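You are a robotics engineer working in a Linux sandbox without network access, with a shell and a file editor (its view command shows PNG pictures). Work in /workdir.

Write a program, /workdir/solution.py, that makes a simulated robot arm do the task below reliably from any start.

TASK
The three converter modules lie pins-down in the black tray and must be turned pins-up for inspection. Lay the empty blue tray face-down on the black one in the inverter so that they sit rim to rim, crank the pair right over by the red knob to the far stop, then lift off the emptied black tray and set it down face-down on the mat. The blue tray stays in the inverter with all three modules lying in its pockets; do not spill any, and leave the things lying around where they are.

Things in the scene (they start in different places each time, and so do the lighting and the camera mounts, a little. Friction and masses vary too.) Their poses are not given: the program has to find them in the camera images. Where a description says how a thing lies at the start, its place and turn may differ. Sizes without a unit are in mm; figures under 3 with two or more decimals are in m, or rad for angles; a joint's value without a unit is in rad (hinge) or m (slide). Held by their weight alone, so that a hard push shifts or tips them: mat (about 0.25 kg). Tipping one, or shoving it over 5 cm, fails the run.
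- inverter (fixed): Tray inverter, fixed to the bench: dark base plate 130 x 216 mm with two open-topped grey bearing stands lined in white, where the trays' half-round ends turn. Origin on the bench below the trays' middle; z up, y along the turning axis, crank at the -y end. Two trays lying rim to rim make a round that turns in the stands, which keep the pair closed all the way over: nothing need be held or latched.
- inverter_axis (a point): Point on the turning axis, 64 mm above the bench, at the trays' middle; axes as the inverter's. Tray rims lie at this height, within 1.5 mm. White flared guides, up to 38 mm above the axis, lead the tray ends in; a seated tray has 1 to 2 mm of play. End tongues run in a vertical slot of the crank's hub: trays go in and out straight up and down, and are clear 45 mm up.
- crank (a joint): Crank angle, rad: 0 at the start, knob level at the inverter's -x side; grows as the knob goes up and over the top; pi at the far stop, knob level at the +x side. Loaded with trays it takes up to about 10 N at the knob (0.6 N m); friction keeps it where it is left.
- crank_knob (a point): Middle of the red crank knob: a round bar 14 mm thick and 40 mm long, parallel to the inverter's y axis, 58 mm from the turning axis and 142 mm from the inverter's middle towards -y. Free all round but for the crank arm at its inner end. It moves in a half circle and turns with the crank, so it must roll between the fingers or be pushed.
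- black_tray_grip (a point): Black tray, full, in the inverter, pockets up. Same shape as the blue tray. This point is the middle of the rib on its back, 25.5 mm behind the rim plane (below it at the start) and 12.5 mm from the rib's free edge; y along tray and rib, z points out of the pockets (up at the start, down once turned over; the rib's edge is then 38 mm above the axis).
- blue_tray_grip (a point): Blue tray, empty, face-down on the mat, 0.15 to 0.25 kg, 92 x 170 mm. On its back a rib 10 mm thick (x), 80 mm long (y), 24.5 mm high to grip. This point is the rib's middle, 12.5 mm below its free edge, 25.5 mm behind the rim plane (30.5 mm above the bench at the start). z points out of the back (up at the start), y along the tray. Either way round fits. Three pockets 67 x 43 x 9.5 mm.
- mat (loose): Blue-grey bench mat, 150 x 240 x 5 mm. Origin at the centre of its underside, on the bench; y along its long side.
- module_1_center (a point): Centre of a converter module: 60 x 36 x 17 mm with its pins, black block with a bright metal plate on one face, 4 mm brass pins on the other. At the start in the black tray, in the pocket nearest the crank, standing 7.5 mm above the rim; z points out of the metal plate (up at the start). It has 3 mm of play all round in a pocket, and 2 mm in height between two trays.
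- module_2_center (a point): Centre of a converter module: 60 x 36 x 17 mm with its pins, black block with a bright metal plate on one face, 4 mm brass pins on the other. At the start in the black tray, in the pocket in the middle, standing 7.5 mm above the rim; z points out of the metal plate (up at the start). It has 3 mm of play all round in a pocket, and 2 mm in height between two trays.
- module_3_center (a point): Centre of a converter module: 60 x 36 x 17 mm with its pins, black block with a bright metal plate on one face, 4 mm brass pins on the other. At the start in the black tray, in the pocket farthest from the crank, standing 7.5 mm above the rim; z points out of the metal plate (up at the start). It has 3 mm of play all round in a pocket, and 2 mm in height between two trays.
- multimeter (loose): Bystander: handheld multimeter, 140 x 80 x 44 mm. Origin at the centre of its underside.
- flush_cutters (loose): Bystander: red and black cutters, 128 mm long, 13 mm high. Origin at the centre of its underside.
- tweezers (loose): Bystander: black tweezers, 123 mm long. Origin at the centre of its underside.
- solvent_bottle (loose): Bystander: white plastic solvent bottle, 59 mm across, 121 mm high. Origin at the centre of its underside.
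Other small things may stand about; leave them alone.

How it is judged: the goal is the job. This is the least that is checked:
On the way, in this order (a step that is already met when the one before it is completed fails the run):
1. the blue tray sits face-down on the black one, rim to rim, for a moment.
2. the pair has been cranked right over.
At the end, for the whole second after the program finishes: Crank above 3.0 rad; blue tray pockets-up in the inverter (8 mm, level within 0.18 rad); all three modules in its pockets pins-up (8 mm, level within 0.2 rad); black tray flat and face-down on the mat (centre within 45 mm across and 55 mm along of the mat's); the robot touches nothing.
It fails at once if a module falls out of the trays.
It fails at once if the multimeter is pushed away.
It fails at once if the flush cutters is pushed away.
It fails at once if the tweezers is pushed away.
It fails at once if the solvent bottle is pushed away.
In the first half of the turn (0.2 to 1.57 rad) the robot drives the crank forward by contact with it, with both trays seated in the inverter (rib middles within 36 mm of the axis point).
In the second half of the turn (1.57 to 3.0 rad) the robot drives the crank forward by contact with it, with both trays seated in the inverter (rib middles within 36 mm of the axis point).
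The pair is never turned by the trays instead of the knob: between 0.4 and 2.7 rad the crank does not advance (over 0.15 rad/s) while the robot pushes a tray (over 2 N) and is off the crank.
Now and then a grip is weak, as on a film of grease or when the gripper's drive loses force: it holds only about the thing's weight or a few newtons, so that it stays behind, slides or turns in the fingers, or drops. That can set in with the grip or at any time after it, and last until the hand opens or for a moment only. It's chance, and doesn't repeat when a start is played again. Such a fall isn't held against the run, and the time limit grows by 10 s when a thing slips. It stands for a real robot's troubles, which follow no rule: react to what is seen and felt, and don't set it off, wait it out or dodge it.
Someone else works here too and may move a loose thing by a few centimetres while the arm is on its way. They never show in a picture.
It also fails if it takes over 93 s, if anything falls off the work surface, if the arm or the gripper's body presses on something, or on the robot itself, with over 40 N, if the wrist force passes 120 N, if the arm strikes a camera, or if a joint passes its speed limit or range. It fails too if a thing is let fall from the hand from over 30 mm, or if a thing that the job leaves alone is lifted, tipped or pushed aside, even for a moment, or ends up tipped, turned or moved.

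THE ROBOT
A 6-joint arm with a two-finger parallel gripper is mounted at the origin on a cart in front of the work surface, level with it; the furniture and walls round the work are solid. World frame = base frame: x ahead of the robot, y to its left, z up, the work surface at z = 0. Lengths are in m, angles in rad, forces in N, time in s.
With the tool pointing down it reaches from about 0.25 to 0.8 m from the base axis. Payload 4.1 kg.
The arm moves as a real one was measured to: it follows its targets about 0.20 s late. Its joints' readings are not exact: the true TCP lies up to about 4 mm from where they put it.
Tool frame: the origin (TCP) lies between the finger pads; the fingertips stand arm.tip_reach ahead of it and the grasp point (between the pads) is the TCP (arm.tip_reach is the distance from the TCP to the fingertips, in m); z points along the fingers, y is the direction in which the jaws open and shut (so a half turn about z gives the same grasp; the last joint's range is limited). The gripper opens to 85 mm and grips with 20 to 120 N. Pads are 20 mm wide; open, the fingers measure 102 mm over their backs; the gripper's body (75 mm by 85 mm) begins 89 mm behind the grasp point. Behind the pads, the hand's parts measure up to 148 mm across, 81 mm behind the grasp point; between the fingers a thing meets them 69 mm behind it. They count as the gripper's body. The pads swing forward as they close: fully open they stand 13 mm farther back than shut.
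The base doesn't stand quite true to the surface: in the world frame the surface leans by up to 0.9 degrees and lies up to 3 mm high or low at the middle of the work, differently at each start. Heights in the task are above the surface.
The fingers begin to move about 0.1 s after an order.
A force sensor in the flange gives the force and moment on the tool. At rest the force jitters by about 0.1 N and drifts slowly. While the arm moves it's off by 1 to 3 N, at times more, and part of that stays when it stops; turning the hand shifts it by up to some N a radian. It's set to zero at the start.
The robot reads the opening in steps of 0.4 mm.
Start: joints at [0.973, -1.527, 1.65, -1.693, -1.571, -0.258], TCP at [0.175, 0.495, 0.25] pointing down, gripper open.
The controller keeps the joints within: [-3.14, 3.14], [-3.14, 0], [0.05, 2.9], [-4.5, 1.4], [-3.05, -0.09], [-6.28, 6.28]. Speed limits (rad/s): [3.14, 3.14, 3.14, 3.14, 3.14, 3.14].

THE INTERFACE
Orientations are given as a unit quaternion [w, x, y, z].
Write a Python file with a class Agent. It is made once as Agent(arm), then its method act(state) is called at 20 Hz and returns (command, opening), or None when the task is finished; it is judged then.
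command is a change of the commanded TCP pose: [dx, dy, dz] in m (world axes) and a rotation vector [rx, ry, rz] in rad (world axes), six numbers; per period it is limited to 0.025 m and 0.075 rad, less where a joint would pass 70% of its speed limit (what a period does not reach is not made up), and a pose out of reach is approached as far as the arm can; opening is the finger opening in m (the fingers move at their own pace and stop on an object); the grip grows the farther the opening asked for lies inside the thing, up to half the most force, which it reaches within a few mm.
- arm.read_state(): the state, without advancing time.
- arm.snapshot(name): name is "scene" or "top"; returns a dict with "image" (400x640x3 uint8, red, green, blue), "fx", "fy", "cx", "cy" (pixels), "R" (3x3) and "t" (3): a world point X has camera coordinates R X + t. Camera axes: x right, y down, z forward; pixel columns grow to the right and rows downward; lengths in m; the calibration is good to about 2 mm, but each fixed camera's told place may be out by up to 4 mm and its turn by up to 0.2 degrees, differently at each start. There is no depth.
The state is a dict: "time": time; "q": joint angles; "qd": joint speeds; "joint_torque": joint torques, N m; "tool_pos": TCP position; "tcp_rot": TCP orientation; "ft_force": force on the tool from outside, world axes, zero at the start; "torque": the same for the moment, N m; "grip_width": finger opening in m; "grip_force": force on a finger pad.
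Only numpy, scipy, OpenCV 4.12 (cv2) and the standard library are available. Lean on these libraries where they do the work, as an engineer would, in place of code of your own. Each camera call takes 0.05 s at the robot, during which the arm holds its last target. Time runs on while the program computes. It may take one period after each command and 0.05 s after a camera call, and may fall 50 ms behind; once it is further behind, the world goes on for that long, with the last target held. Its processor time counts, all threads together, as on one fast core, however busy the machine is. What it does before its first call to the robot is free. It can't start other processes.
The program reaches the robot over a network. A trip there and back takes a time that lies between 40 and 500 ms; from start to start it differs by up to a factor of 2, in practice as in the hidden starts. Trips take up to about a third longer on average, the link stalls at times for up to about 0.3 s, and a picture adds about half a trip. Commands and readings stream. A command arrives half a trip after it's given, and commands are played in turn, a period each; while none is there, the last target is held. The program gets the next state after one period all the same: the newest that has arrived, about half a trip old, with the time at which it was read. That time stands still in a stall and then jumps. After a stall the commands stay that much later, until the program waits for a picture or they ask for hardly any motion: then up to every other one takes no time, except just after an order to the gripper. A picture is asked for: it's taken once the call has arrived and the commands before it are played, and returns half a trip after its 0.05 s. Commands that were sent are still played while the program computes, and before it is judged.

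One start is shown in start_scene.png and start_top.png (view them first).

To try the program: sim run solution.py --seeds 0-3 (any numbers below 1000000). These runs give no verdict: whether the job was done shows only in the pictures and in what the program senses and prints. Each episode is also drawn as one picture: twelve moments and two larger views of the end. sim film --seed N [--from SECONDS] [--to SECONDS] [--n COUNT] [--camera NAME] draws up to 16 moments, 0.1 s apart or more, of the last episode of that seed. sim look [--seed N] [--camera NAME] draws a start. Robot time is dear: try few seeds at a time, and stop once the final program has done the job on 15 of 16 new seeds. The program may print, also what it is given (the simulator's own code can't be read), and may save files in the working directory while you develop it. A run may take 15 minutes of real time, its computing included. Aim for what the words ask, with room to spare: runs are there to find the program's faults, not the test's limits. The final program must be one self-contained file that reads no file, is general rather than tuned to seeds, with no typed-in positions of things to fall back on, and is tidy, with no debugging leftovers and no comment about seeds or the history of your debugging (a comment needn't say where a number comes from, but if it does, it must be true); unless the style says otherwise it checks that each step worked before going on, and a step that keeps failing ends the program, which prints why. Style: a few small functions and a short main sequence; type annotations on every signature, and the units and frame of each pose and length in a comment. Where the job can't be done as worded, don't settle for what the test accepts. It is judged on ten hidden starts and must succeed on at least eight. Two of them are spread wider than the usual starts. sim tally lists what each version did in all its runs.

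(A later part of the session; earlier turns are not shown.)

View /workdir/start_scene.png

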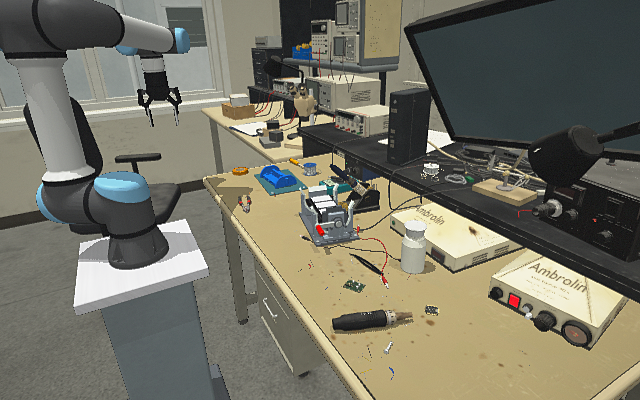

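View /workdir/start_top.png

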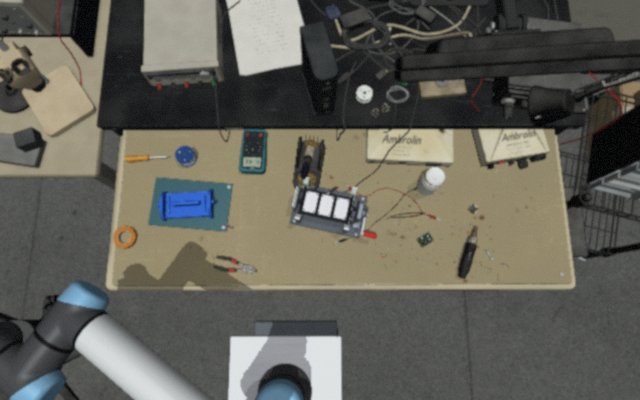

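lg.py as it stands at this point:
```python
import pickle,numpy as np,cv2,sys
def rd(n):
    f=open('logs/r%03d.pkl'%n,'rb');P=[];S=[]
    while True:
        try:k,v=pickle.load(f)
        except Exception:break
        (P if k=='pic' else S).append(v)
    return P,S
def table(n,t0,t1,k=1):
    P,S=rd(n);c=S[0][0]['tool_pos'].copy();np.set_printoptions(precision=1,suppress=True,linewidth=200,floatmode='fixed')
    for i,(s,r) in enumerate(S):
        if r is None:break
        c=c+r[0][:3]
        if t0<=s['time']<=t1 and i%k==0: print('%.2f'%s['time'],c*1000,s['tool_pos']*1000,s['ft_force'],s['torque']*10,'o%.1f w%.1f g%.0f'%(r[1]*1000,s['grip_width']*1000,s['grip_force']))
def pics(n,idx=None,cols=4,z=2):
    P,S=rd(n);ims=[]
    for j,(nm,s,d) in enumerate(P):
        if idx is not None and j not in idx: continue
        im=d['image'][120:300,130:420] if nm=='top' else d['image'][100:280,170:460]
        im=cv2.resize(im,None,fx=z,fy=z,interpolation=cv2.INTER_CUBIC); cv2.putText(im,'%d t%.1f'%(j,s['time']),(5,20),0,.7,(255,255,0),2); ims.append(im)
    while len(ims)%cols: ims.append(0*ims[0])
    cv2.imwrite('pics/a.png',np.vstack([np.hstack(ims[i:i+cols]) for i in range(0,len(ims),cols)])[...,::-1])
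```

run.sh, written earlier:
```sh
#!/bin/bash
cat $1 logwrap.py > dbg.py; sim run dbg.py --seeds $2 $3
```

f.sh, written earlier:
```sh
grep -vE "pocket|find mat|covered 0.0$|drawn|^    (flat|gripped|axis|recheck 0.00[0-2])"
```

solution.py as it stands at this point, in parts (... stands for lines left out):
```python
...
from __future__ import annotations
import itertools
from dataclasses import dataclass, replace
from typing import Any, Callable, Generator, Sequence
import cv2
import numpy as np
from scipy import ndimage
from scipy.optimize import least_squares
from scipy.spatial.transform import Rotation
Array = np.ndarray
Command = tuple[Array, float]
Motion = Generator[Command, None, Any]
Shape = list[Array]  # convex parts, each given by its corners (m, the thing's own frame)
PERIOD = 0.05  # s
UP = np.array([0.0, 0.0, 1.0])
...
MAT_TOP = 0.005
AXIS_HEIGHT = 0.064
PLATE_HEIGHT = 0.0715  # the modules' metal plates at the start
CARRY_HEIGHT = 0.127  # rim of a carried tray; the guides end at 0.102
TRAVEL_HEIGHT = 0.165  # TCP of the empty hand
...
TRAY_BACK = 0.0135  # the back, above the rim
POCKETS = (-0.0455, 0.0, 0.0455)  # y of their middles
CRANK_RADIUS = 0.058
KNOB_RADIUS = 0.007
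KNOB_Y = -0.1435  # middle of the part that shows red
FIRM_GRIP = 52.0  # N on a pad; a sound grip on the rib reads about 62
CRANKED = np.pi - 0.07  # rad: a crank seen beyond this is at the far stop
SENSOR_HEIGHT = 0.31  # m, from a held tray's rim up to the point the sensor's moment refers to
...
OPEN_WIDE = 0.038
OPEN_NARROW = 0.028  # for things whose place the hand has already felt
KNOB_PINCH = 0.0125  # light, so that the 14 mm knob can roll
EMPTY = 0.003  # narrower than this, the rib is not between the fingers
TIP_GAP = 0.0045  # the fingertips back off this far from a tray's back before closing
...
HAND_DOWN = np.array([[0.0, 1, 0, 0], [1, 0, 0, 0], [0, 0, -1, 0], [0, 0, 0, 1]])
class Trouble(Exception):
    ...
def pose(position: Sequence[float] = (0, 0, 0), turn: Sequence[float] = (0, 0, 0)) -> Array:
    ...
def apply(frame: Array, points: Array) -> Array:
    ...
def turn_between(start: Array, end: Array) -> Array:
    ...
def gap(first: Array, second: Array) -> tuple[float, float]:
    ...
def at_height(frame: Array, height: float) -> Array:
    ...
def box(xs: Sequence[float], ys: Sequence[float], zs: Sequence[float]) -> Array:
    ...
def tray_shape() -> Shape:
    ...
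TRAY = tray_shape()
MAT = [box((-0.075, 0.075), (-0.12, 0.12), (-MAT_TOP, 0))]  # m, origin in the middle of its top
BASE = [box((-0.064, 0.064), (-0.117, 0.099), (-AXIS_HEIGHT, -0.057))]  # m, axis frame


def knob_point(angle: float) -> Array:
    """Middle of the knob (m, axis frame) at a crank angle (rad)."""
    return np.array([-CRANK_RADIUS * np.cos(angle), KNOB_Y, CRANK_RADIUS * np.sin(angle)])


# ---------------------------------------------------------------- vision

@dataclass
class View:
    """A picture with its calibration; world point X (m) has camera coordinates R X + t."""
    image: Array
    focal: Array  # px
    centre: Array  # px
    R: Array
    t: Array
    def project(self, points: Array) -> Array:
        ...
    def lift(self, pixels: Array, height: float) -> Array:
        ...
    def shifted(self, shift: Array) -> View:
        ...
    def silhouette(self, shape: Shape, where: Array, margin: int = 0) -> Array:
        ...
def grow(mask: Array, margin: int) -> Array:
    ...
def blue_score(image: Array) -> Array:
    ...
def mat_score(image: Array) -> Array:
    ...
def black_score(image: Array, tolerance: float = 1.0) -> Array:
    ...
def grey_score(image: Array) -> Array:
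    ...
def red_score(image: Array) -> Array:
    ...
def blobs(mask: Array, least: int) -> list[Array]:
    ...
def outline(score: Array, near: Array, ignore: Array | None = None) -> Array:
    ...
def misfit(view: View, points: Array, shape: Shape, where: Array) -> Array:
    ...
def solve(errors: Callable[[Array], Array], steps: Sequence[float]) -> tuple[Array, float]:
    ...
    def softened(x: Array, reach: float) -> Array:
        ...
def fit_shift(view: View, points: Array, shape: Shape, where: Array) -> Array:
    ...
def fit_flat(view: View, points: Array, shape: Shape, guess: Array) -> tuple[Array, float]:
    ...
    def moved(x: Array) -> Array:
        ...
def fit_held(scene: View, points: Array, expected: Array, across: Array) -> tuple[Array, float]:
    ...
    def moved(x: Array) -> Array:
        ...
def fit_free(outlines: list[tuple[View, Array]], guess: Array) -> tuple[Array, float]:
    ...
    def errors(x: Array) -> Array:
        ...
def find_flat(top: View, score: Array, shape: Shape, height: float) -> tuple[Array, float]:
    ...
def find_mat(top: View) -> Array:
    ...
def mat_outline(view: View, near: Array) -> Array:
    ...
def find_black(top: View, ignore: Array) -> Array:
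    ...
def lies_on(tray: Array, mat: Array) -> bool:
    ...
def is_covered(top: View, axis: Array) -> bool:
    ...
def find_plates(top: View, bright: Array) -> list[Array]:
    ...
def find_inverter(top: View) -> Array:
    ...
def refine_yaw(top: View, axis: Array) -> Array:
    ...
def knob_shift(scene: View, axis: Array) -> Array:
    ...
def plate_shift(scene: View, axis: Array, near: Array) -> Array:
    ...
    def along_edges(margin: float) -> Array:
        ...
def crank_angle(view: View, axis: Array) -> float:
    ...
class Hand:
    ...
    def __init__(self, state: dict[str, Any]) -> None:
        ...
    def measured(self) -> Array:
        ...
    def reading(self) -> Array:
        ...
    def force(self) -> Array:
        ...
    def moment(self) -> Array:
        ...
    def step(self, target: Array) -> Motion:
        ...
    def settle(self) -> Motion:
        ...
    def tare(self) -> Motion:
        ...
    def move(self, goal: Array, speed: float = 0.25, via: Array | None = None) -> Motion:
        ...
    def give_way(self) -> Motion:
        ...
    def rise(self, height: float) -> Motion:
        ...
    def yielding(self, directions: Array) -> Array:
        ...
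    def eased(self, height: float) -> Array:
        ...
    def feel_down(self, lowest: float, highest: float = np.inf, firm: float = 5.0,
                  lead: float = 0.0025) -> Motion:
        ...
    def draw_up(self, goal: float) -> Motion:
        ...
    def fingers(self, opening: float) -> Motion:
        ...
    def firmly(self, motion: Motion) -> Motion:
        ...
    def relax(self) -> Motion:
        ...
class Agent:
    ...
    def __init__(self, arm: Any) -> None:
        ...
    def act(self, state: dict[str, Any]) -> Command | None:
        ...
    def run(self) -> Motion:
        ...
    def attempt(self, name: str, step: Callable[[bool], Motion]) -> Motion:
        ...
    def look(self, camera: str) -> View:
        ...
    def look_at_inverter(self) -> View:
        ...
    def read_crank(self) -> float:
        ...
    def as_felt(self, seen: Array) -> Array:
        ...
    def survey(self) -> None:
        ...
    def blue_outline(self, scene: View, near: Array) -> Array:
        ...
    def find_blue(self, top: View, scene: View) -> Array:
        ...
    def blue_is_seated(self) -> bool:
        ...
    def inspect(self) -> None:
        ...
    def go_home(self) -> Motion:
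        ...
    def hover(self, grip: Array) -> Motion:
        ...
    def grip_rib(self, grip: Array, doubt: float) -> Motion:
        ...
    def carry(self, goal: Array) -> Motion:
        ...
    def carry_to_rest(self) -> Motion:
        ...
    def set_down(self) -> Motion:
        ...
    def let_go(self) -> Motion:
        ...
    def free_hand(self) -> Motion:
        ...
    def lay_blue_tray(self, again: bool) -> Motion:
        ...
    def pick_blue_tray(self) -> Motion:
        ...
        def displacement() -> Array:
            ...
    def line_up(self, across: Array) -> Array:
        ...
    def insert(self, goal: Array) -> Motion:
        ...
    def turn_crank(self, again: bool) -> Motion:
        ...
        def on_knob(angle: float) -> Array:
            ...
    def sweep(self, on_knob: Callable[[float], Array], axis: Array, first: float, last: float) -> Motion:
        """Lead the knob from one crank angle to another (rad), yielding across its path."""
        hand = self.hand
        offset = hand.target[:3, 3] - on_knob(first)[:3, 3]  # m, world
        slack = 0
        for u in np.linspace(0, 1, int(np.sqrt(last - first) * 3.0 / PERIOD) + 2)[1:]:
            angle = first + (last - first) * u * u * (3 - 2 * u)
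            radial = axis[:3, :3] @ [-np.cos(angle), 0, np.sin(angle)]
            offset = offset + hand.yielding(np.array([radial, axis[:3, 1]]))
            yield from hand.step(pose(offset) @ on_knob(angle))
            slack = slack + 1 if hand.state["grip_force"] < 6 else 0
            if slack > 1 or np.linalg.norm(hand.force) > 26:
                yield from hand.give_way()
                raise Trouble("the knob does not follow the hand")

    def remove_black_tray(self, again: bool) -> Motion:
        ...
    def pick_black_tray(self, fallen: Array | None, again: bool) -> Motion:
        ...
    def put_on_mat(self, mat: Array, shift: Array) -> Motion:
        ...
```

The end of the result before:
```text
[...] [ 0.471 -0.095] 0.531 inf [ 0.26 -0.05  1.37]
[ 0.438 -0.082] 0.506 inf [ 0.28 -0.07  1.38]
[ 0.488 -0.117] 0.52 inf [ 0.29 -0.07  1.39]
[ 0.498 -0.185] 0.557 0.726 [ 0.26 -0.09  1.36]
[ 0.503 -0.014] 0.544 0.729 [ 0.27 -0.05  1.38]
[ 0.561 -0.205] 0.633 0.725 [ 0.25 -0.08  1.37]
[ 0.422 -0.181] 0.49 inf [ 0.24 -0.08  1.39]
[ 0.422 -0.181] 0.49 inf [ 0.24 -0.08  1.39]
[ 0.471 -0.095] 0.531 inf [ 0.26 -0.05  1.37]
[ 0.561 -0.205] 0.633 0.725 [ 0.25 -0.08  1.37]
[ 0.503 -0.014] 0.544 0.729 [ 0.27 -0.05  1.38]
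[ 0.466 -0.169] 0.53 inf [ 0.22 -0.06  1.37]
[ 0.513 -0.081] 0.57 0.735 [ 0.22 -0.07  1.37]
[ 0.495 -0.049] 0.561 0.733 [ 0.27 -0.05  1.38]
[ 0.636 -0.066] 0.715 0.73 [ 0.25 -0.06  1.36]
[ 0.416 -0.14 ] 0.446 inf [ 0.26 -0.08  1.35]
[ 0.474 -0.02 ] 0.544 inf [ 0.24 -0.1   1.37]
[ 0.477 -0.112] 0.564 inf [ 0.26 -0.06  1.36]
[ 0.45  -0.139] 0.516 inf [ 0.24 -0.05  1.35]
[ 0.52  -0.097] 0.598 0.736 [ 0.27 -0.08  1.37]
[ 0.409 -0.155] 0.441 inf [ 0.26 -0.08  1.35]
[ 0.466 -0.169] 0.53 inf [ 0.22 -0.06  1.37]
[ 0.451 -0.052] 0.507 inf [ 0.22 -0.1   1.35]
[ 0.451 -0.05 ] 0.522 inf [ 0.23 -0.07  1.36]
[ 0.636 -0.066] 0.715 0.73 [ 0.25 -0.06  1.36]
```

```bash
cd /workdir && ./run.sh dev.py 41 | bash f.sh
```

```text
seed 41: ran (63.25 s, 0.38 s of it while the program computed)
  peaks (forces smoothed over 0.04 s; joint_speed as a share of its limit): {'wrist_N': 33.27, 'joint_speed': 0.33}
  printed:
    LOG logs/r033.pkl
    yaw -0.0022690329410710273 0.8721461187214612
    shelf 0.7298806494631798 0.71464548406557
    touch -0.00272385335735003 0.005984 62.42558978672605 [0.7836 0.4898 0.0197]
    lifted 0.0013216011674344046 0.030532848869513043 0.75
    held [ 0.0044 -0.0011 -0.0026] 0.02403495316864678 0.5958333333333333
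    ledge 17.5833 [0.0011 0.0023 0.0189] [ 1.5764 -0.7093  9.6337] [-0.0277  0.0706 -0.    ]
    seat [0.0019 0.0024 0.0011] 0.0 20.5333
    seated? [ 0.0013 -0.0003  0.0006] 0.00962388259131842 0.47317073170731705
    30.5 s, turning the crank: the knob does not follow the hand.
    stop 41.6083 -0.00563203852146385
    angle 3.129999999999998
    touch 0.0013757521029136993 0.0056099999999999995 62.218668521381915 [ 0.3634 -0.2428 -1.0677]
    mat [0.52   0.2446 0.005 ] (0.0020996757857070533, 0.006539749196401203) 0.7784090909090909
    down 0.0013419313036386535
    find black [0.5176 0.2444 0.005 ] 1.0
    Done: the three modules lie pins-up in the blue tray.
1 run
```

```bash
cd /workdir && python3 -c "
import lg; lg.table(33,24.5,43,3)"; sim film --seed 41 --from 26 --to 45 --n 12 --camera scene
```

```text
24.57 [ 597.8 -215.6   59.9] [ 597.7 -215.6   61.0] [-0.4 -1.3  0.5] [-0.3  0.3  0.1] o38.0 w38.1 g0
24.72 [ 597.8 -215.6   59.9] [ 597.8 -215.6   60.1] [-0.5 -1.1  0.4] [-0.3  0.3  0.1] o38.0 w38.1 g0
24.87 [ 597.8 -215.6   59.9] [ 597.8 -215.6   60.0] [-0.7 -1.0  0.3] [-0.4  0.3  0.0] o12.5 w38.1 g0
25.02 [ 597.8 -215.6   59.9] [ 597.8 -215.6   59.9] [-0.2 -1.2  0.7] [-0.4  0.3  0.0] o12.5 w35.5 g0
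25.17 [ 597.8 -215.6   59.9] [ 597.8 -215.6   59.9] [ 0.0 -0.8  1.0] [-0.0 -1.4 -0.2] o12.5 w13.8 g3
25.32 [ 597.8 -215.6   59.9] [ 597.8 -215.6   60.0] [-0.5 -0.9  1.2] [ 0.5  1.0 -0.7] o12.5 w12.7 g18
25.47 [ 597.8 -215.6   60.7] [ 597.8 -215.6   60.0] [-0.7 -0.6  1.7] [ 0.6  0.9 -0.5] o12.5 w12.7 g18
25.62 [ 597.8 -215.6   62.4] [ 597.8 -215.6   60.0] [-0.5 -1.1  0.3] [-0.3 -0.4 -0.5] o12.5 w12.7 g18
25.77 [ 598.0 -215.6   64.9] [ 597.8 -215.6   60.3] [ 1.0 -1.2 -2.0] [-1.6 -2.6 -0.6] o12.5 w12.7 g18
25.92 [ 598.3 -215.6   68.2] [ 597.7 -215.6   61.5] [ 1.6 -1.9 -4.5] [-3.0 -3.9 -0.7] o12.5 w12.7 g17
26.07 [ 598.9 -215.5   72.2] [ 597.8 -215.5   63.4] [ 3.0 -2.0 -7.6] [-3.7 -6.7 -0.6] o12.5 w12.7 g17
26.22 [ 599.9 -215.3   76.8] [ 598.0 -215.4   66.3] [ 2.6 -2.0 -7.5] [-2.8 -5.7 -0.6] o12.5 w12.7 g17
26.37 [ 601.3 -215.1   81.9] [ 598.4 -215.3   69.9] [ 1.9 -1.9 -8.2] [-2.2 -3.3 -0.6] o12.5 w12.7 g17
26.52 [ 603.4 -214.8   87.3] [ 599.1 -215.1   74.1] [ 0.4 -1.7 -8.2] [-1.4 -0.2 -0.6] o12.5 w12.7 g17
26.67 [ 606.0 -214.4   93.1] [ 600.3 -214.9   78.8] [-0.4 -1.1 -7.6] [-1.1  3.1 -0.6] o12.5 w12.7 g17
26.82 [ 609.4 -213.9   98.8] [ 601.9 -214.7   84.0] [-2.2 -0.6 -7.9] [-0.1  7.7 -0.6] o12.5 w12.7 g17
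26.97 [ 613.5 -213.3  104.6] [ 604.2 -214.3   89.6] [-4.7 -0.0 -6.3] [ 1.6 14.2 -0.7] o12.5 w12.7 g17
27.12 [ 618.3 -212.5  110.0] [ 607.1 -213.8   95.4] [-6.7  0.2 -3.8] [ 3.4 19.7 -0.6] o12.5 w12.7 g17
27.27 [ 623.8 -211.7  115.1] [ 610.8 -213.2  101.2] [-7.7  0.8 -2.8] [ 5.2 24.5 -0.7] o12.5 w12.7 g16
27.42 [ 630.0 -210.7  119.6] [ 615.3 -212.6  106.8] [-9.8  1.5 -0.4] [ 6.9 28.6 -0.8] o12.5 w12.7 g16
27.57 [ 636.6 -209.7  123.5] [ 620.5 -211.8  112.2] [-10.3   2.1   1.3] [ 8.2 30.4 -0.8] o12.5 w12.7 g16
27.72 [ 643.3 -208.6  126.8] [ 626.5 -210.9  117.1] [-9.6  1.8  3.0] [ 8.7 30.3 -0.7] o12.5 w12.7 g16
27.87 [ 650.2 -207.5  128.7] [ 633.1 -210.0  121.4] [-9.6  1.9  4.3] [ 6.2 28.0 -0.5] o12.5 w12.7 g16
28.02 [ 657.3 -206.4  128.8] [ 639.8 -208.9  124.8] [-7.7  1.4  2.9] [ 5.6 24.4 -0.1] o12.5 w12.7 g16
28.17 [ 664.3 -205.3  127.8] [ 646.8 -207.9  127.4] [-8.6  1.7  5.3] [ 7.2 25.9  0.6] o12.5 w12.7 g16
28.32 [ 671.0 -204.3  126.0] [ 653.9 -206.9  128.3] [-8.1  0.4  5.1] [ 4.4 25.1  0.9] o12.5 w12.7 g15
28.47 [ 677.4 -203.3  123.3] [ 660.9 -206.0  127.8] [-7.0 -0.9  3.3] [ 0.7 22.5  0.6] o12.5 w12.7 g15
28.62 [ 683.2 -202.4  119.8] [ 667.8 -205.0  126.4] [-6.8 -1.1  1.8] [-1.7 22.4  0.2] o12.5 w12.7 g15
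28.77 [ 688.4 -201.6  115.8] [ 674.2 -204.1  124.0] [-7.6 -2.5  2.8] [-3.2 24.6 -0.1] o12.5 w12.7 g15
28.92 [ 693.0 -201.0  111.4] [ 680.2 -203.3  120.8] [-7.8 -2.5  1.8] [-4.7 26.7 -0.6] o12.5 w12.7 g16
29.07 [ 696.8 -200.4  106.8] [ 685.7 -202.5  117.1] [-7.3 -2.8  2.1] [-5.9 25.8 -1.2] o12.5 w12.7 g16
29.22 [ 700.0 -199.9  102.1] [ 690.6 -201.9  113.1] [-6.5 -3.3  3.1] [-6.6 23.0 -2.0] o12.5 w12.7 g16
29.37 [ 702.5 -199.5   97.5] [ 695.0 -201.3  109.0] [-5.2 -3.8  4.2] [-6.9 16.9 -2.7] o12.5 w12.7 g17
29.52 [ 704.5 -199.2   93.2] [ 698.7 -200.8  104.8] [-2.2 -3.7  5.6] [-6.9  7.5 -3.9] o12.5 w12.7 g17
29.67 [ 706.0 -199.0   89.3] [ 701.9 -200.4  100.8] [ 1.2 -4.3  8.0] [-7.0 -4.1 -5.3] o12.5 w12.7 g17
29.82 [ 707.2 -198.9   85.9] [ 704.5 -200.1   97.0] [ 5.6 -4.1  9.4] [ -7.0 -17.2  -7.0] o12.5 w12.7 g17
29.97 [ 708.1 -198.8   83.0] [ 706.6 -199.9   93.6] [10.8 -4.4 11.3] [ -7.1 -31.2  -8.8] o12.5 w12.7 g18
30.12 [ 708.8 -198.8   80.9] [ 708.3 -199.7   90.6] [15.1 -4.8 12.6] [ -7.1 -44.0 -10.6] o12.5 w12.7 g18
30.27 [ 709.5 -198.8   79.5] [ 709.6 -199.6   87.9] [18.8 -4.9 13.0] [ -6.8 -53.5 -11.6] o12.5 w12.7 g18
30.42 [ 710.0 -198.8   78.8] [ 710.6 -199.5   85.7] [20.9 -4.5 13.4] [ -6.5 -59.1 -12.1] o12.5 w12.7 g18
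30.57 [ 710.9 -199.4   85.1] [ 711.3 -199.4   84.1] [22.3 -4.4 13.5] [ -6.2 -61.0 -12.2] o28.0 w12.7 g18
30.72 [ 710.9 -199.4   85.1] [ 711.8 -199.3   83.7] [20.7 -3.1  6.5] [ -5.2 -47.2  -9.9] o28.0 w12.7 g17
30.87 [ 710.9 -199.4   85.1] [ 710.7 -199.3   83.9] [ 1.0 -1.3 -0.1] [-1.7  9.5 -0.2] o28.0 w27.7 g0
31.02 [ 707.8 -199.9   89.5] [ 710.8 -199.4   84.8] [ 0.6 -1.1 -0.2] [-1.6  9.4 -0.2] o28.0 w28.0 g0
31.17 [ 694.7 -201.9  108.4] [ 710.8 -199.5   85.1] [ 0.9 -1.3 -0.5] [-1.8  9.5 -0.3] o28.0 w28.0 g0
31.32 [ 677.2 -204.5  133.6] [ 708.5 -199.7   88.2] [ 1.8 -1.1 -1.8] [-1.7  9.6 -0.3] o28.0 w28.0 g0
31.47 [ 661.8 -206.8  155.6] [ 699.2 -201.2  101.6] [ 0.4 -1.4 -1.7] [-1.6  9.7 -0.3] o28.0 w28.0 g0
31.62 [ 655.3 -207.8  165.0] [ 684.5 -203.7  123.4] [ 0.7 -1.0 -0.8] [-1.7  9.5 -0.3] o28.0 w28.0 g0
31.77 [ 655.3 -207.8  165.0] [ 669.3 -206.2  145.7] [ 0.7 -0.7 -0.5] [-1.8  9.5 -0.3] o28.0 w28.0 g0
31.92 [ 655.3 -207.8  165.0] [ 659.6 -207.5  159.6] [ 0.1 -1.0 -0.1] [-1.7  9.6 -0.2] o28.0 w28.0 g0
32.07 [ 655.3 -207.8  165.0] [ 656.3 -207.8  163.8] [ 0.9 -1.3 -0.6] [-1.7  9.5 -0.2] o28.0 w28.0 g0
32.46 [ 655.8 -207.4  165.0] [ 655.3 -207.8  165.0] [ 1.1 -1.1 -1.1] [-1.8  9.5 -0.4] o38.0 w28.0 g0
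32.61 [ 656.8 -206.7  165.0] [ 655.3 -207.8  165.0] [ 0.9 -1.1 -0.9] [-1.8  9.6 -0.4] o38.0 w28.0 g0
32.76 [ 661.3 -206.0  158.2] [ 655.6 -207.6  164.9] [ 0.8 -1.4 -1.0] [-1.9  9.6 -0.3] o38.0 w38.1 g0
32.91 [ 672.3 -204.4  141.4] [ 656.6 -207.0  164.9] [ 0.6 -1.0  0.2] [-1.7  9.1 -0.3] o38.0 w38.1 g0
33.06 [ 686.3 -202.3  120.0] [ 660.0 -206.4  160.5] [-0.0 -0.2  0.6] [-1.6  9.1 -0.3] o38.0 w38.1 g0
33.21 [ 699.8 -200.2   99.6] [ 668.4 -205.2  147.8] [ 0.4 -0.9 -0.5] [-1.7  9.2 -0.3] o38.0 w38.1 g0
33.36 [ 709.0 -198.8   85.5] [ 680.8 -203.4  129.1] [ 0.4 -1.5 -0.8] [-1.7  9.3 -0.3] o38.0 w38.1 g0
33.51 [ 711.1 -198.5   82.3] [ 693.9 -201.4  109.0] [ 0.8 -1.2 -0.2] [-1.7  9.2 -0.4] o38.0 w38.1 g0
33.66 [ 711.1 -198.5   82.3] [ 704.3 -199.7   92.8] [ 0.4 -1.5 -0.3] [-1.6  9.4 -0.3] o38.0 w38.1 g0
33.81 [ 711.1 -198.5   82.3] [ 709.2 -198.8   85.0] [ 0.7 -1.0 -0.6] [-1.7  9.2 -0.2] o38.0 w38.1 g0
33.96 [ 711.1 -198.5   82.3] [ 710.7 -198.6   82.9] [ 0.4 -0.9 -0.5] [-1.6  9.2 -0.3] o38.0 w38.1 g0
34.11 [ 711.1 -198.5   82.3] [ 711.0 -198.5   82.5] [ 0.5 -1.2 -0.8] [-1.6  9.4 -0.2] o12.5 w38.1 g0
34.26 [ 711.1 -198.5   82.3] [ 711.1 -198.5   82.4] [ 0.8 -0.8 -0.9] [-1.7  9.3 -0.2] o12.5 w38.1 g0
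34.41 [ 711.1 -198.5   82.3] [ 711.1 -198.5   82.3] [ 0.4 -0.9 -0.5] [-1.5  9.2 -0.2] o12.5 w28.4 g0
34.56 [ 711.1 -198.5   82.3] [ 712.1 -198.4   83.8] [11.4 -0.3  3.5] [  1.3 -22.7  -2.0] o12.5 w12.7 g17
34.71 [ 711.2 -198.5   82.3] [ 712.1 -198.4   83.8] [12.2 -0.5  3.0] [  0.5 -23.3  -2.7] o12.5 w12.7 g17
34.86 [ 711.5 -198.5   82.3] [ 712.1 -198.4   83.8] [12.2 -0.9  3.0] [  0.6 -23.2  -2.6] o12.5 w12.7 g17
35.01 [ 711.6 -198.5   82.3] [ 712.2 -198.4   83.8] [ 9.3 -0.3  4.3] [  1.8 -19.3  -1.4] o12.5 w12.7 g17
35.16 [ 711.8 -198.5   82.3] [ 712.2 -198.4   83.7] [ 7.8 -0.3  4.1] [  2.3 -15.3  -0.5] o12.5 w12.7 g17
35.31 [ 711.9 -198.5   82.3] [ 712.3 -198.4   83.6] [ 7.0 -0.1  4.1] [  2.5 -11.9  -0.1] o12.5 w12.7 g18
35.46 [ 711.9 -198.5   82.3] [ 712.4 -198.4   83.5] [ 5.6 -0.1  4.0] [ 2.8 -9.4  0.4] o12.5 w12.7 g18
35.61 [ 712.0 -198.5   82.3] [ 712.5 -198.4   83.4] [4.7 0.1 4.0] [ 2.9 -7.5  0.7] o12.5 w12.7 g18
35.76 [ 712.1 -198.5   82.2] [ 712.5 -198.4   83.4] [4.2 0.2 4.4] [ 3.0 -5.9  1.0] o12.5 w12.7 g18
35.91 [ 712.5 -198.5   81.4] [ 712.5 -198.4   83.3] [3.7 0.4 4.1] [ 3.1 -4.8  1.1] o12.5 w12.7 g18
36.06 [ 713.0 -198.4   80.1] [ 712.6 -198.4   83.2] [3.0 0.7 4.2] [ 3.2 -3.1  1.3] o12.5 w12.7 g18
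36.21 [ 713.6 -198.3   78.3] [ 712.8 -198.4   82.6] [-0.1  0.7  6.2] [3.5 1.9 2.2] o12.5 w12.7 g18
36.36 [ 714.2 -198.2   76.4] [ 713.3 -198.4   81.6] [0.6 0.4 6.0] [2.7 0.9 1.6] o12.5 w12.7 g18
36.51 [ 714.8 -198.1   74.4] [ 713.9 -198.3   80.1] [ 1.4 -0.1  6.4] [ 2.1 -0.8  1.1] o12.5 w12.7 g18
36.66 [ 715.2 -198.0   72.6] [ 714.5 -198.2   78.4] [ 1.9 -0.4  6.4] [ 1.7 -3.3  0.6] o12.5 w12.7 g18
36.81 [ 715.5 -198.0   71.0] [ 715.1 -198.2   76.5] [ 3.7 -0.5  5.7] [ 1.3 -6.2 -0.1] o12.5 w12.7 g18
36.96 [ 715.8 -198.0   69.9] [ 715.7 -198.1   74.7] [ 4.7 -0.6  6.1] [ 0.9 -9.1 -0.8] o12.5 w12.7 g18
37.11 [ 715.9 -197.9   69.6] [ 716.1 -198.1   73.1] [ 6.1 -0.7  6.0] [  0.3 -11.4  -1.5] o12.5 w12.7 g18
37.26 [ 716.1 -197.9   69.4] [ 716.4 -198.0   71.9] [ 6.9 -0.6  6.0] [ -0.1 -12.6  -1.8] o12.5 w12.7 g18
37.41 [ 716.4 -197.9   68.8] [ 716.6 -198.0   71.3] [ 6.1 -1.0  6.0] [ -0.0 -10.7  -1.6] o12.5 w12.7 g18
37.56 [ 716.5 -197.9   68.4] [ 716.8 -197.9   70.9] [ 5.0 -0.4  5.6] [ 1.0 -8.5 -0.7] o12.5 w12.7 g18
37.71 [ 716.7 -197.9   67.8] [ 716.9 -197.9   70.3] [ 4.8 -0.2  5.3] [ 1.3 -7.2 -0.2] o12.5 w12.7 g18
37.86 [ 716.8 -197.9   67.3] [ 717.1 -197.9   69.8] [ 4.2 -0.0  5.2] [ 1.4 -5.6  0.1] o12.5 w12.7 g18
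38.01 [ 716.9 -197.9   66.7] [ 717.2 -197.9   69.2] [4.0 0.1 5.5] [ 1.5 -5.3  0.2] o12.5 w12.7 g18
38.16 [ 717.0 -197.9   66.1] [ 717.3 -197.9   68.6] [3.7 0.0 5.2] [ 1.6 -5.1  0.2] o12.5 w12.7 g18
38.31 [ 717.1 -197.9   65.6] [ 717.4 -197.9   68.1] [ 4.0 -0.0  5.3] [ 1.7 -5.1  0.3] o12.5 w12.7 g18
38.46 [ 717.2 -197.9   65.0] [ 717.5 -197.9   67.5] [4.2 0.2 5.7] [ 1.6 -5.4  0.3] o12.5 w12.7 g18
38.61 [ 717.2 -197.9   64.5] [ 717.6 -197.9   67.0] [ 3.9 -0.5  5.6] [ 1.8 -5.0  0.4] o12.5 w12.7 g18
38.76 [ 717.3 -197.9   63.9] [ 717.7 -197.9   66.4] [3.7 0.1 5.7] [ 1.8 -4.9  0.4] o12.5 w12.7 g18
38.91 [ 717.4 -197.9   63.3] [ 717.8 -197.9   65.8] [3.6 0.1 5.8] [ 1.8 -4.7  0.5] o12.5 w12.7 g18
39.06 [ 717.5 -197.9   62.8] [ 717.9 -197.9   65.3] [2.7 0.1 5.9] [ 2.0 -3.5  0.7] o12.5 w12.7 g19
39.21 [ 717.6 -197.9   62.2] [ 718.0 -197.9   64.7] [3.8 0.3 5.3] [ 1.6 -4.5  0.3] o12.5 w12.7 g19
39.36 [ 717.7 -197.9   61.6] [ 718.1 -197.9   64.1] [ 3.9 -0.0  5.7] [ 1.6 -4.7  0.2] o12.5 w12.7 g19
39.51 [ 717.8 -197.9   61.0] [ 718.1 -197.9   63.5] [4.0 0.1 5.6] [ 1.4 -4.5  0.0] o12.5 w12.7 g19
39.66 [ 717.9 -197.9   60.5] [ 718.2 -197.8   63.0] [ 3.3 -0.4  5.5] [ 1.2 -4.0  0.2] o12.5 w12.7 g19
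39.81 [ 717.9 -197.9   59.9] [ 718.3 -197.9   62.4] [ 3.0 -0.1  5.6] [ 1.3 -3.2  0.3] o12.5 w12.7 g19
39.96 [ 718.0 -197.9   59.2] [ 718.4 -197.9   61.7] [ 2.4 -0.2  5.7] [ 1.5 -2.4  0.4] o12.5 w12.7 g19
40.11 [ 718.0 -197.9   58.6] [ 718.4 -197.8   61.1] [ 2.2 -0.4  5.7] [ 1.6 -1.6  0.6] o12.5 w12.7 g19
40.26 [ 718.0 -197.9   58.0] [ 718.5 -197.9   60.5] [ 1.8 -0.1  6.1] [ 1.7 -0.6  0.8] o12.5 w12.7 g19
40.41 [ 718.1 -197.9   57.4] [ 718.5 -197.9   59.9] [ 2.7 -0.4  5.6] [ 1.4 -1.9  0.5] o12.5 w12.7 g19
40.56 [ 718.0 -197.8   57.0] [ 718.6 -197.9   59.5] [-2.9  0.7 10.7] [5.3 2.3 3.7] o12.5 w12.7 g19
40.71 [ 717.8 -197.7   58.1] [ 718.7 -197.9   59.4] [-8.4  2.2 15.7] [9.7 6.6 7.3] o12.5 w12.7 g20
40.86 [ 717.3 -197.6   58.0] [ 718.8 -197.9   59.3] [-12.2   2.8  19.5] [12.2  8.8  9.3] o12.5 w12.7 g21
41.01 [ 717.0 -197.5   57.0] [ 718.6 -197.9   59.4] [-1.5  0.5 11.5] [ 4.1 -2.6  2.2] o12.5 w12.7 g20
41.16 [ 717.3 -197.6   57.0] [ 718.4 -197.9   59.5] [10.7 -2.9  4.5] [ -4.3 -19.9  -5.5] o12.5 w12.7 g18
41.31 [ 717.7 -197.6   56.9] [ 718.3 -197.9   59.4] [12.3 -3.2  7.0] [ -4.5 -26.5  -6.6] o12.5 w12.7 g19
41.46 [ 718.0 -197.6   56.8] [ 718.4 -197.9   59.3] [ 6.0 -1.6 10.6] [ -0.3 -19.9  -2.9] o12.5 w12.7 g19
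41.61 [ 718.0 -197.6   59.3] [ 718.6 -197.8   59.2] [-3.6  0.4 16.2] [ 6.2 -5.7  3.2] o28.0 w12.7 g20
41.76 [ 718.0 -197.6   59.3] [ 718.7 -197.8   59.2] [-11.2   1.9  19.5] [10.0  5.8  7.3] o28.0 w12.7 g21
41.91 [ 718.0 -197.6   59.3] [ 718.1 -197.7   58.8] [ 0.2 -1.3 -0.6] [-1.8 10.0 -0.3] o28.0 w22.4 g0
42.06 [ 717.2 -197.8   60.4] [ 718.1 -197.6   59.1] [ 0.7 -1.1 -0.6] [-1.8  9.6 -0.3] o28.0 w28.0 g0
42.21 [ 706.6 -199.4   75.8] [ 718.0 -197.6   59.2] [ 0.9 -1.7 -0.5] [-1.8  9.6 -0.4] o28.0 w28.0 g0
42.36 [ 688.1 -202.2  102.3] [ 717.1 -197.7   60.4] [ 1.0 -1.4 -1.3] [-1.8  9.6 -0.4] o28.0 w28.0 g0
42.51 [ 667.8 -205.2  131.5] [ 709.9 -198.8   70.6] [ 0.9 -1.2 -1.5] [-1.5  9.6 -0.3] o28.0 w28.0 g0
42.66 [ 651.3 -207.7  155.2] [ 695.3 -201.3   92.1] [ 0.7 -1.5 -0.5] [-1.7  9.6 -0.2] o28.0 w28.0 g0
42.81 [ 644.5 -208.8  165.0] [ 676.8 -204.4  119.3] [ 0.2 -1.1 -0.4] [-1.8  9.6 -0.2] o28.0 w28.0 g0
42.96 [ 644.5 -208.8  165.0] [ 659.6 -207.1  144.3] [ 0.8 -1.8 -0.6] [-1.7  9.5 -0.3] o28.0 w28.0 g0
picture: /workdir/pics/part_3_41.png
```

```bash
cd /workdir && python3 - <<'E'
import lg,numpy as np
for n in range(17,34):
    P,S=lg.rd(n)
    idx=[i for i,(s,r) in enumerate(S) if r is not None and abs(r[1]-0.0125)<1e-6]
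    if not idx: continue
    runs=np.split(idx,np.nonzero(np.diff(idx)>1)[0]+1)
    a,b=S[runs[0][0]+8][0],S[runs[-1][-1]][0]
    F=max(np.linalg.norm(S[i][0]['ft_force']) for i in runs[0][:-25])
    print(n,len(runs),'dz %.1f  dist %.1f  T %.1f Fmax %.0f'%((b['tool_pos'][2]-a['tool_pos'][2])*1000,np.linalg.norm((b['tool_pos']-a['tool_pos'])[:2])*1000,b['time']-a['time'],F))
lg.table(30,27,34,4)
E
```

```text
17 1 dz 6.7  dist 116.3  T 9.1 Fmax 10
18 1 dz 9.1  dist 115.4  T 8.5 Fmax 25
19 1 dz 23.6  dist 4.1  T 2.5 Fmax 7
20 2 dz -2.5  dist 116.0  T 18.0 Fmax 14
21 1 dz 8.0  dist 116.0  T 7.8 Fmax 12
23 1 dz 9.7  dist 115.6  T 7.6 Fmax 10
24 1 dz 6.5  dist 116.5  T 8.9 Fmax 23
25 1 dz 8.0  dist 116.0  T 8.2 Fmax 15
26 1 dz 9.0  dist 115.4  T 8.5 Fmax 15
27 1 dz 8.1  dist 115.9  T 7.6 Fmax 12
28 1 dz 9.8  dist 115.5  T 7.9 Fmax 10
29 2 dz 5.5  dist 115.8  T 12.4 Fmax 2
30 1 dz 7.3  dist 116.3  T 8.6 Fmax 18
31 1 dz 8.1  dist 116.0  T 8.3 Fmax 15
33 2 dz -0.6  dist 122.1  T 16.4 Fmax 11
27.15 [ 507.3 -196.1   76.5] [ 506.3 -196.2   80.1] [-5.4 -0.1  4.5] [ 0.6 13.8 -0.6] o12.5 w12.7 g15
27.35 [ 507.3 -196.1   75.2] [ 506.9 -196.2   77.7] [-5.2 -0.2  4.8] [ 0.8 12.5 -0.6] o12.5 w12.7 g15
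27.55 [ 507.1 -196.1   73.8] [ 507.1 -196.2   76.3] [-4.5  0.1  4.8] [ 1.2 10.9 -0.7] o12.5 w12.7 g15
27.75 [ 507.1 -196.1   72.3] [ 507.2 -196.2   74.8] [-2.3  0.1  5.0] [ 1.0  4.7 -0.6] o12.5 w12.7 g15
27.95 [ 507.1 -196.1   70.9] [ 507.3 -196.2   73.4] [-0.8 -0.3  4.7] [ 0.5  0.1 -0.6] o12.5 w12.7 g15
28.15 [ 507.1 -196.1   69.6] [ 507.5 -196.2   72.1] [-0.4  0.2  5.1] [ 1.0 -2.7 -0.6] o12.5 w12.7 g15
28.35 [ 507.2 -196.1   68.3] [ 507.6 -196.2   70.8] [1.0 0.7 5.1] [ 1.3 -5.2 -0.7] o12.5 w12.7 g15
28.55 [ 507.3 -196.1   67.0] [ 507.7 -196.2   69.5] [ 1.2 -0.1  5.3] [ 1.6 -7.0 -0.6] o12.5 w12.7 g15
28.75 [ 507.4 -196.1   65.7] [ 507.8 -196.1   68.2] [1.7 0.6 5.2] [ 2.5 -7.3 -0.7] o12.5 w12.7 g15
28.95 [ 507.5 -196.1   64.4] [ 507.9 -196.1   66.9] [1.3 0.6 5.1] [ 2.8 -6.5 -0.7] o12.5 w12.7 g15
29.15 [ 507.6 -196.1   63.1] [ 507.9 -196.1   65.6] [1.1 0.6 5.0] [ 2.9 -5.1 -0.6] o12.5 w12.7 g16
29.35 [ 507.7 -196.0   61.7] [ 508.0 -196.1   64.2] [0.3 0.8 5.2] [ 3.1 -3.6 -0.5] o12.5 w12.7 g16
29.55 [ 507.7 -196.0   63.9] [ 508.2 -196.2   63.7] [-8.7  5.9 25.4] [18.6 21.6 -0.4] o28.0 w12.7 g17
29.75 [ 507.7 -196.0   63.9] [ 507.8 -196.0   63.5] [-1.6 -0.0  0.2] [ 0.0  0.5 -0.3] o28.0 w23.6 g0
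29.95 [ 507.7 -196.0   69.5] [ 507.7 -196.0   63.8] [-1.4 -0.4  0.5] [ 0.0  0.4 -0.4] o28.0 w28.0 g0
30.15 [ 507.7 -196.0  103.7] [ 507.6 -195.9   65.7] [-1.1  0.1 -0.5] [ 0.0  0.3 -0.4] o28.0 w28.0 g0
30.35 [ 507.7 -196.0  145.0] [ 507.7 -196.0   86.1] [-1.3 -0.4 -0.2] [ 0.0  0.3 -0.4] o28.0 w28.0 g0
30.55 [ 507.7 -196.0  165.0] [ 508.2 -196.3  123.4] [-0.9 -1.0  0.4] [ 0.0  0.2 -0.4] o28.0 w28.0 g0
30.75 [ 507.7 -196.0  165.0] [ 508.2 -196.3  154.3] [-1.6 -1.3  0.7] [ 0.1  0.4 -0.4] o28.0 w28.0 g0
30.95 [ 507.7 -196.0  165.0] [ 507.8 -196.1  163.4] [-1.7 -0.3 -0.1] [ 0.1  0.4 -0.5] o28.0 w28.0 g0
31.60 [ 503.5 -185.1  165.0] [ 507.7 -196.0  165.0] [-1.5 -0.4 -0.0] [ 0.1  0.3 -0.4] o28.0 w28.0 g0
31.80 [ 488.6 -146.7  165.0] [ 506.0 -191.7  164.9] [-0.8 -1.1 -0.3] [-1.0 -0.1 -0.3] o28.0 w28.0 g0
32.00 [470.0 -98.6 165.0] [ 496.4 -166.3  165.1] [-1.1 -1.8  1.1] [-0.9 -0.0 -0.4] o28.0 w28.0 g0
32.20 [455.1 -60.2 165.0] [ 480.3 -123.5  165.3] [-1.4 -0.3 -0.4] [-0.2  0.3 -0.5] o28.0 w28.0 g0
32.40 [450.9 -49.4 164.0] [463.6 -80.5 165.3] [-1.0  0.0  0.2] [ 0.7  0.6 -0.4] o28.0 w28.0 g0
32.60 [450.9 -49.4 145.3] [453.7 -55.8 164.9] [-2.2 -0.6  0.3] [ 0.8  0.7 -0.4] o28.0 w28.0 g0
32.80 [450.9 -49.4 117.2] [451.5 -50.4 155.0] [-1.8 -0.4  1.5] [-0.0  0.4 -0.4] o28.0 w28.0 g0
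33.00 [450.9 -49.4  98.6] [451.2 -49.6 131.7] [-1.1 -0.8  0.9] [-0.2  0.3 -0.4] o28.0 w28.0 g0
33.20 [450.9 -49.4  97.6] [451.0 -49.4 108.4] [-1.6 -0.8 -0.2] [-0.2  0.3 -0.4] o28.0 w28.0 g0
33.40 [450.9 -49.4  97.6] [450.8 -49.4  99.3] [-1.3 -0.6 -0.0] [ 0.0  0.4 -0.5] o28.0 w28.0 g0
33.60 [450.9 -49.4  97.6] [450.8 -49.4  97.8] [-1.6 -0.4  0.7] [-0.1  0.3 -0.4] o28.0 w28.0 g0
33.80 [450.9 -49.4  95.1] [450.9 -49.4  97.6] [-1.7 -0.5  0.8] [-0.2  0.4 -0.4] o28.0 w28.0 g0
34.00 [450.9 -49.4  93.4] [450.8 -49.4  95.9] [-1.7 -0.4  0.6] [-0.2  0.4 -0.4] o28.0 w28.0 g0
```

```bash
cd /workdir && python3 - <<'E'
s=open('dev.py').read()
def rep(a,b):
    global s
    assert s.count(a)==1,a
    s=s.replace(a,b)
rep('''            """TCP pose (world) at a crank angle; while it is pulled, the knob rolls towards the tips."""
            rolled = KNOB_RADIUS * np.ptp([min(a + self.lean(a), np.pi / 2) for a in (first, angle)])
''','''            """TCP pose (world) at a crank angle (rad)."""
            rolled = knob_roll(angle + self.lean(angle)) - knob_roll(first + self.lean(first))  # m
''')
rep('''

# ---------------------------------------------------------------- vision
''','''

def knob_roll(turn: float) -> float:
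    """How far (m) the knob rolls towards the fingertips in a turn (rad) between the pads.

    It rolls outwards while the fingers pull it, and back once they push it squarely.
    """
    return KNOB_RADIUS * (min(turn, np.pi / 2) - max(turn - 2.5, 0.0))


# ---------------------------------------------------------------- vision
''')
rep('''        slack = 0
        for u in np.linspace(0, 1, int(np.sqrt(last - first) * 3.0 / PERIOD) + 2)[1:]:
''','''        seconds = np.sqrt(last - first) * 3.0 * (1 + self.lean(last))  # a leaning hand needs time to yield
        slack = 0
        for u in np.linspace(0, 1, int(seconds / PERIOD) + 2)[1:]:
''')
open('dev.py','w').write(s)
E
./run.sh dev.py 41,144 | bash f.sh
```

```text
seed 41: ran (59.97 s, 0.39 s of it while the program computed)
  peaks (forces smoothed over 0.04 s; joint_speed as a share of its limit): {'wrist_N': 33.19, 'joint_speed': 0.33}
  printed:
    LOG logs/r034.pkl
    yaw -0.0022690329410710273 0.8721461187214612
    shelf 0.7298806494631798 0.71464548406557
    touch -0.00272385335735003 0.005984 62.42558978672605 [0.7836 0.4898 0.0197]
    lifted 0.0013216011674344046 0.030532848869513043 0.75
    held [ 0.0044 -0.0011 -0.0026] 0.02403495316864678 0.5958333333333333
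    ledge 17.5833 [0.0011 0.0023 0.0189] [ 1.5764 -0.7093  9.6337] [-0.0277  0.0706 -0.    ]
    seat [0.0019 0.0024 0.0011] 0.0 20.5333
    seated? [ 0.0013 -0.0003  0.0006] 0.00962388259131842 0.47317073170731705
    stop 38.3167 -0.003931373968614128
    angle 3.129999999999998
    touch 0.001391088728228504 0.0056099999999999995 62.224803124554455 [ 0.5419 -0.0701 -1.2784]
    mat [0.5198 0.2463 0.005 ] (0.0018447032072720975, 0.0043860477315337265) 0.7784090909090909
    down 0.0013395869632716814
    find black [0.5174 0.2462 0.005 ] 1.0
    Done: the three modules lie pins-up in the blue tray.
seed 144: ran (67.09 s, 0.51 s of it while the program computed)
  peaks (forces smoothed over 0.04 s; joint_speed as a share of its limit): {'wrist_N': 28.08, 'joint_speed': 0.32}
  printed:
    LOG logs/r035.pkl
    yaw -0.006791291534973979 0.9343629343629344
    shelf 0.728547169363863 0.5979096256040453
    recheck 8.26229241282867e-05 0.00012032864862020314
    touch 0.005386488233679647 0.005984 62.45969161391258 [0.1733 0.6356 0.5931]
    lifted 0.0004333565799521899 0.0071348666506492004 0.7162162162162162
    held [0.0051 0.0002 0.0029] 0.008920365250502297 0.75
    ledge 15.5083 [0.0005 0.0036 0.0185] [ 0.3467  4.4505 15.476 ] [-0.0184 -0.0308 -0.    ]
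    seat [ 0.0017  0.0039 -0.0021] -3.7117691708737096e-18 18.7083
    seated? [ 0.0007  0.0001 -0.0002] 0.002377442281191406 0.6759259259259259
    stop 32.025 0.00035287920878088186
    angle 3.149999999999998
    touch 0.0014412396289980034 0.0056099999999999995 62.19872165936977 [ 0.5818  0.086  -1.3197]
    37.8 s, taking the black tray off: the grip has gone weak.
    down -0.004636318158679681
    touch 0.0008217124269509352 0.005984 62.3043506371323 [ 0.5001 -0.1103 -0.9087]
    mat [0.5055 0.2952 0.005 ] (0.0009861954675354288, 0.002636508814191522) 0.9939759036144579
    down 0.000538256444541689
    find black [0.503  0.2976 0.005 ] 0.9029126213592233
    Done: the three modules lie pins-up in the blue tray.
2 run
```

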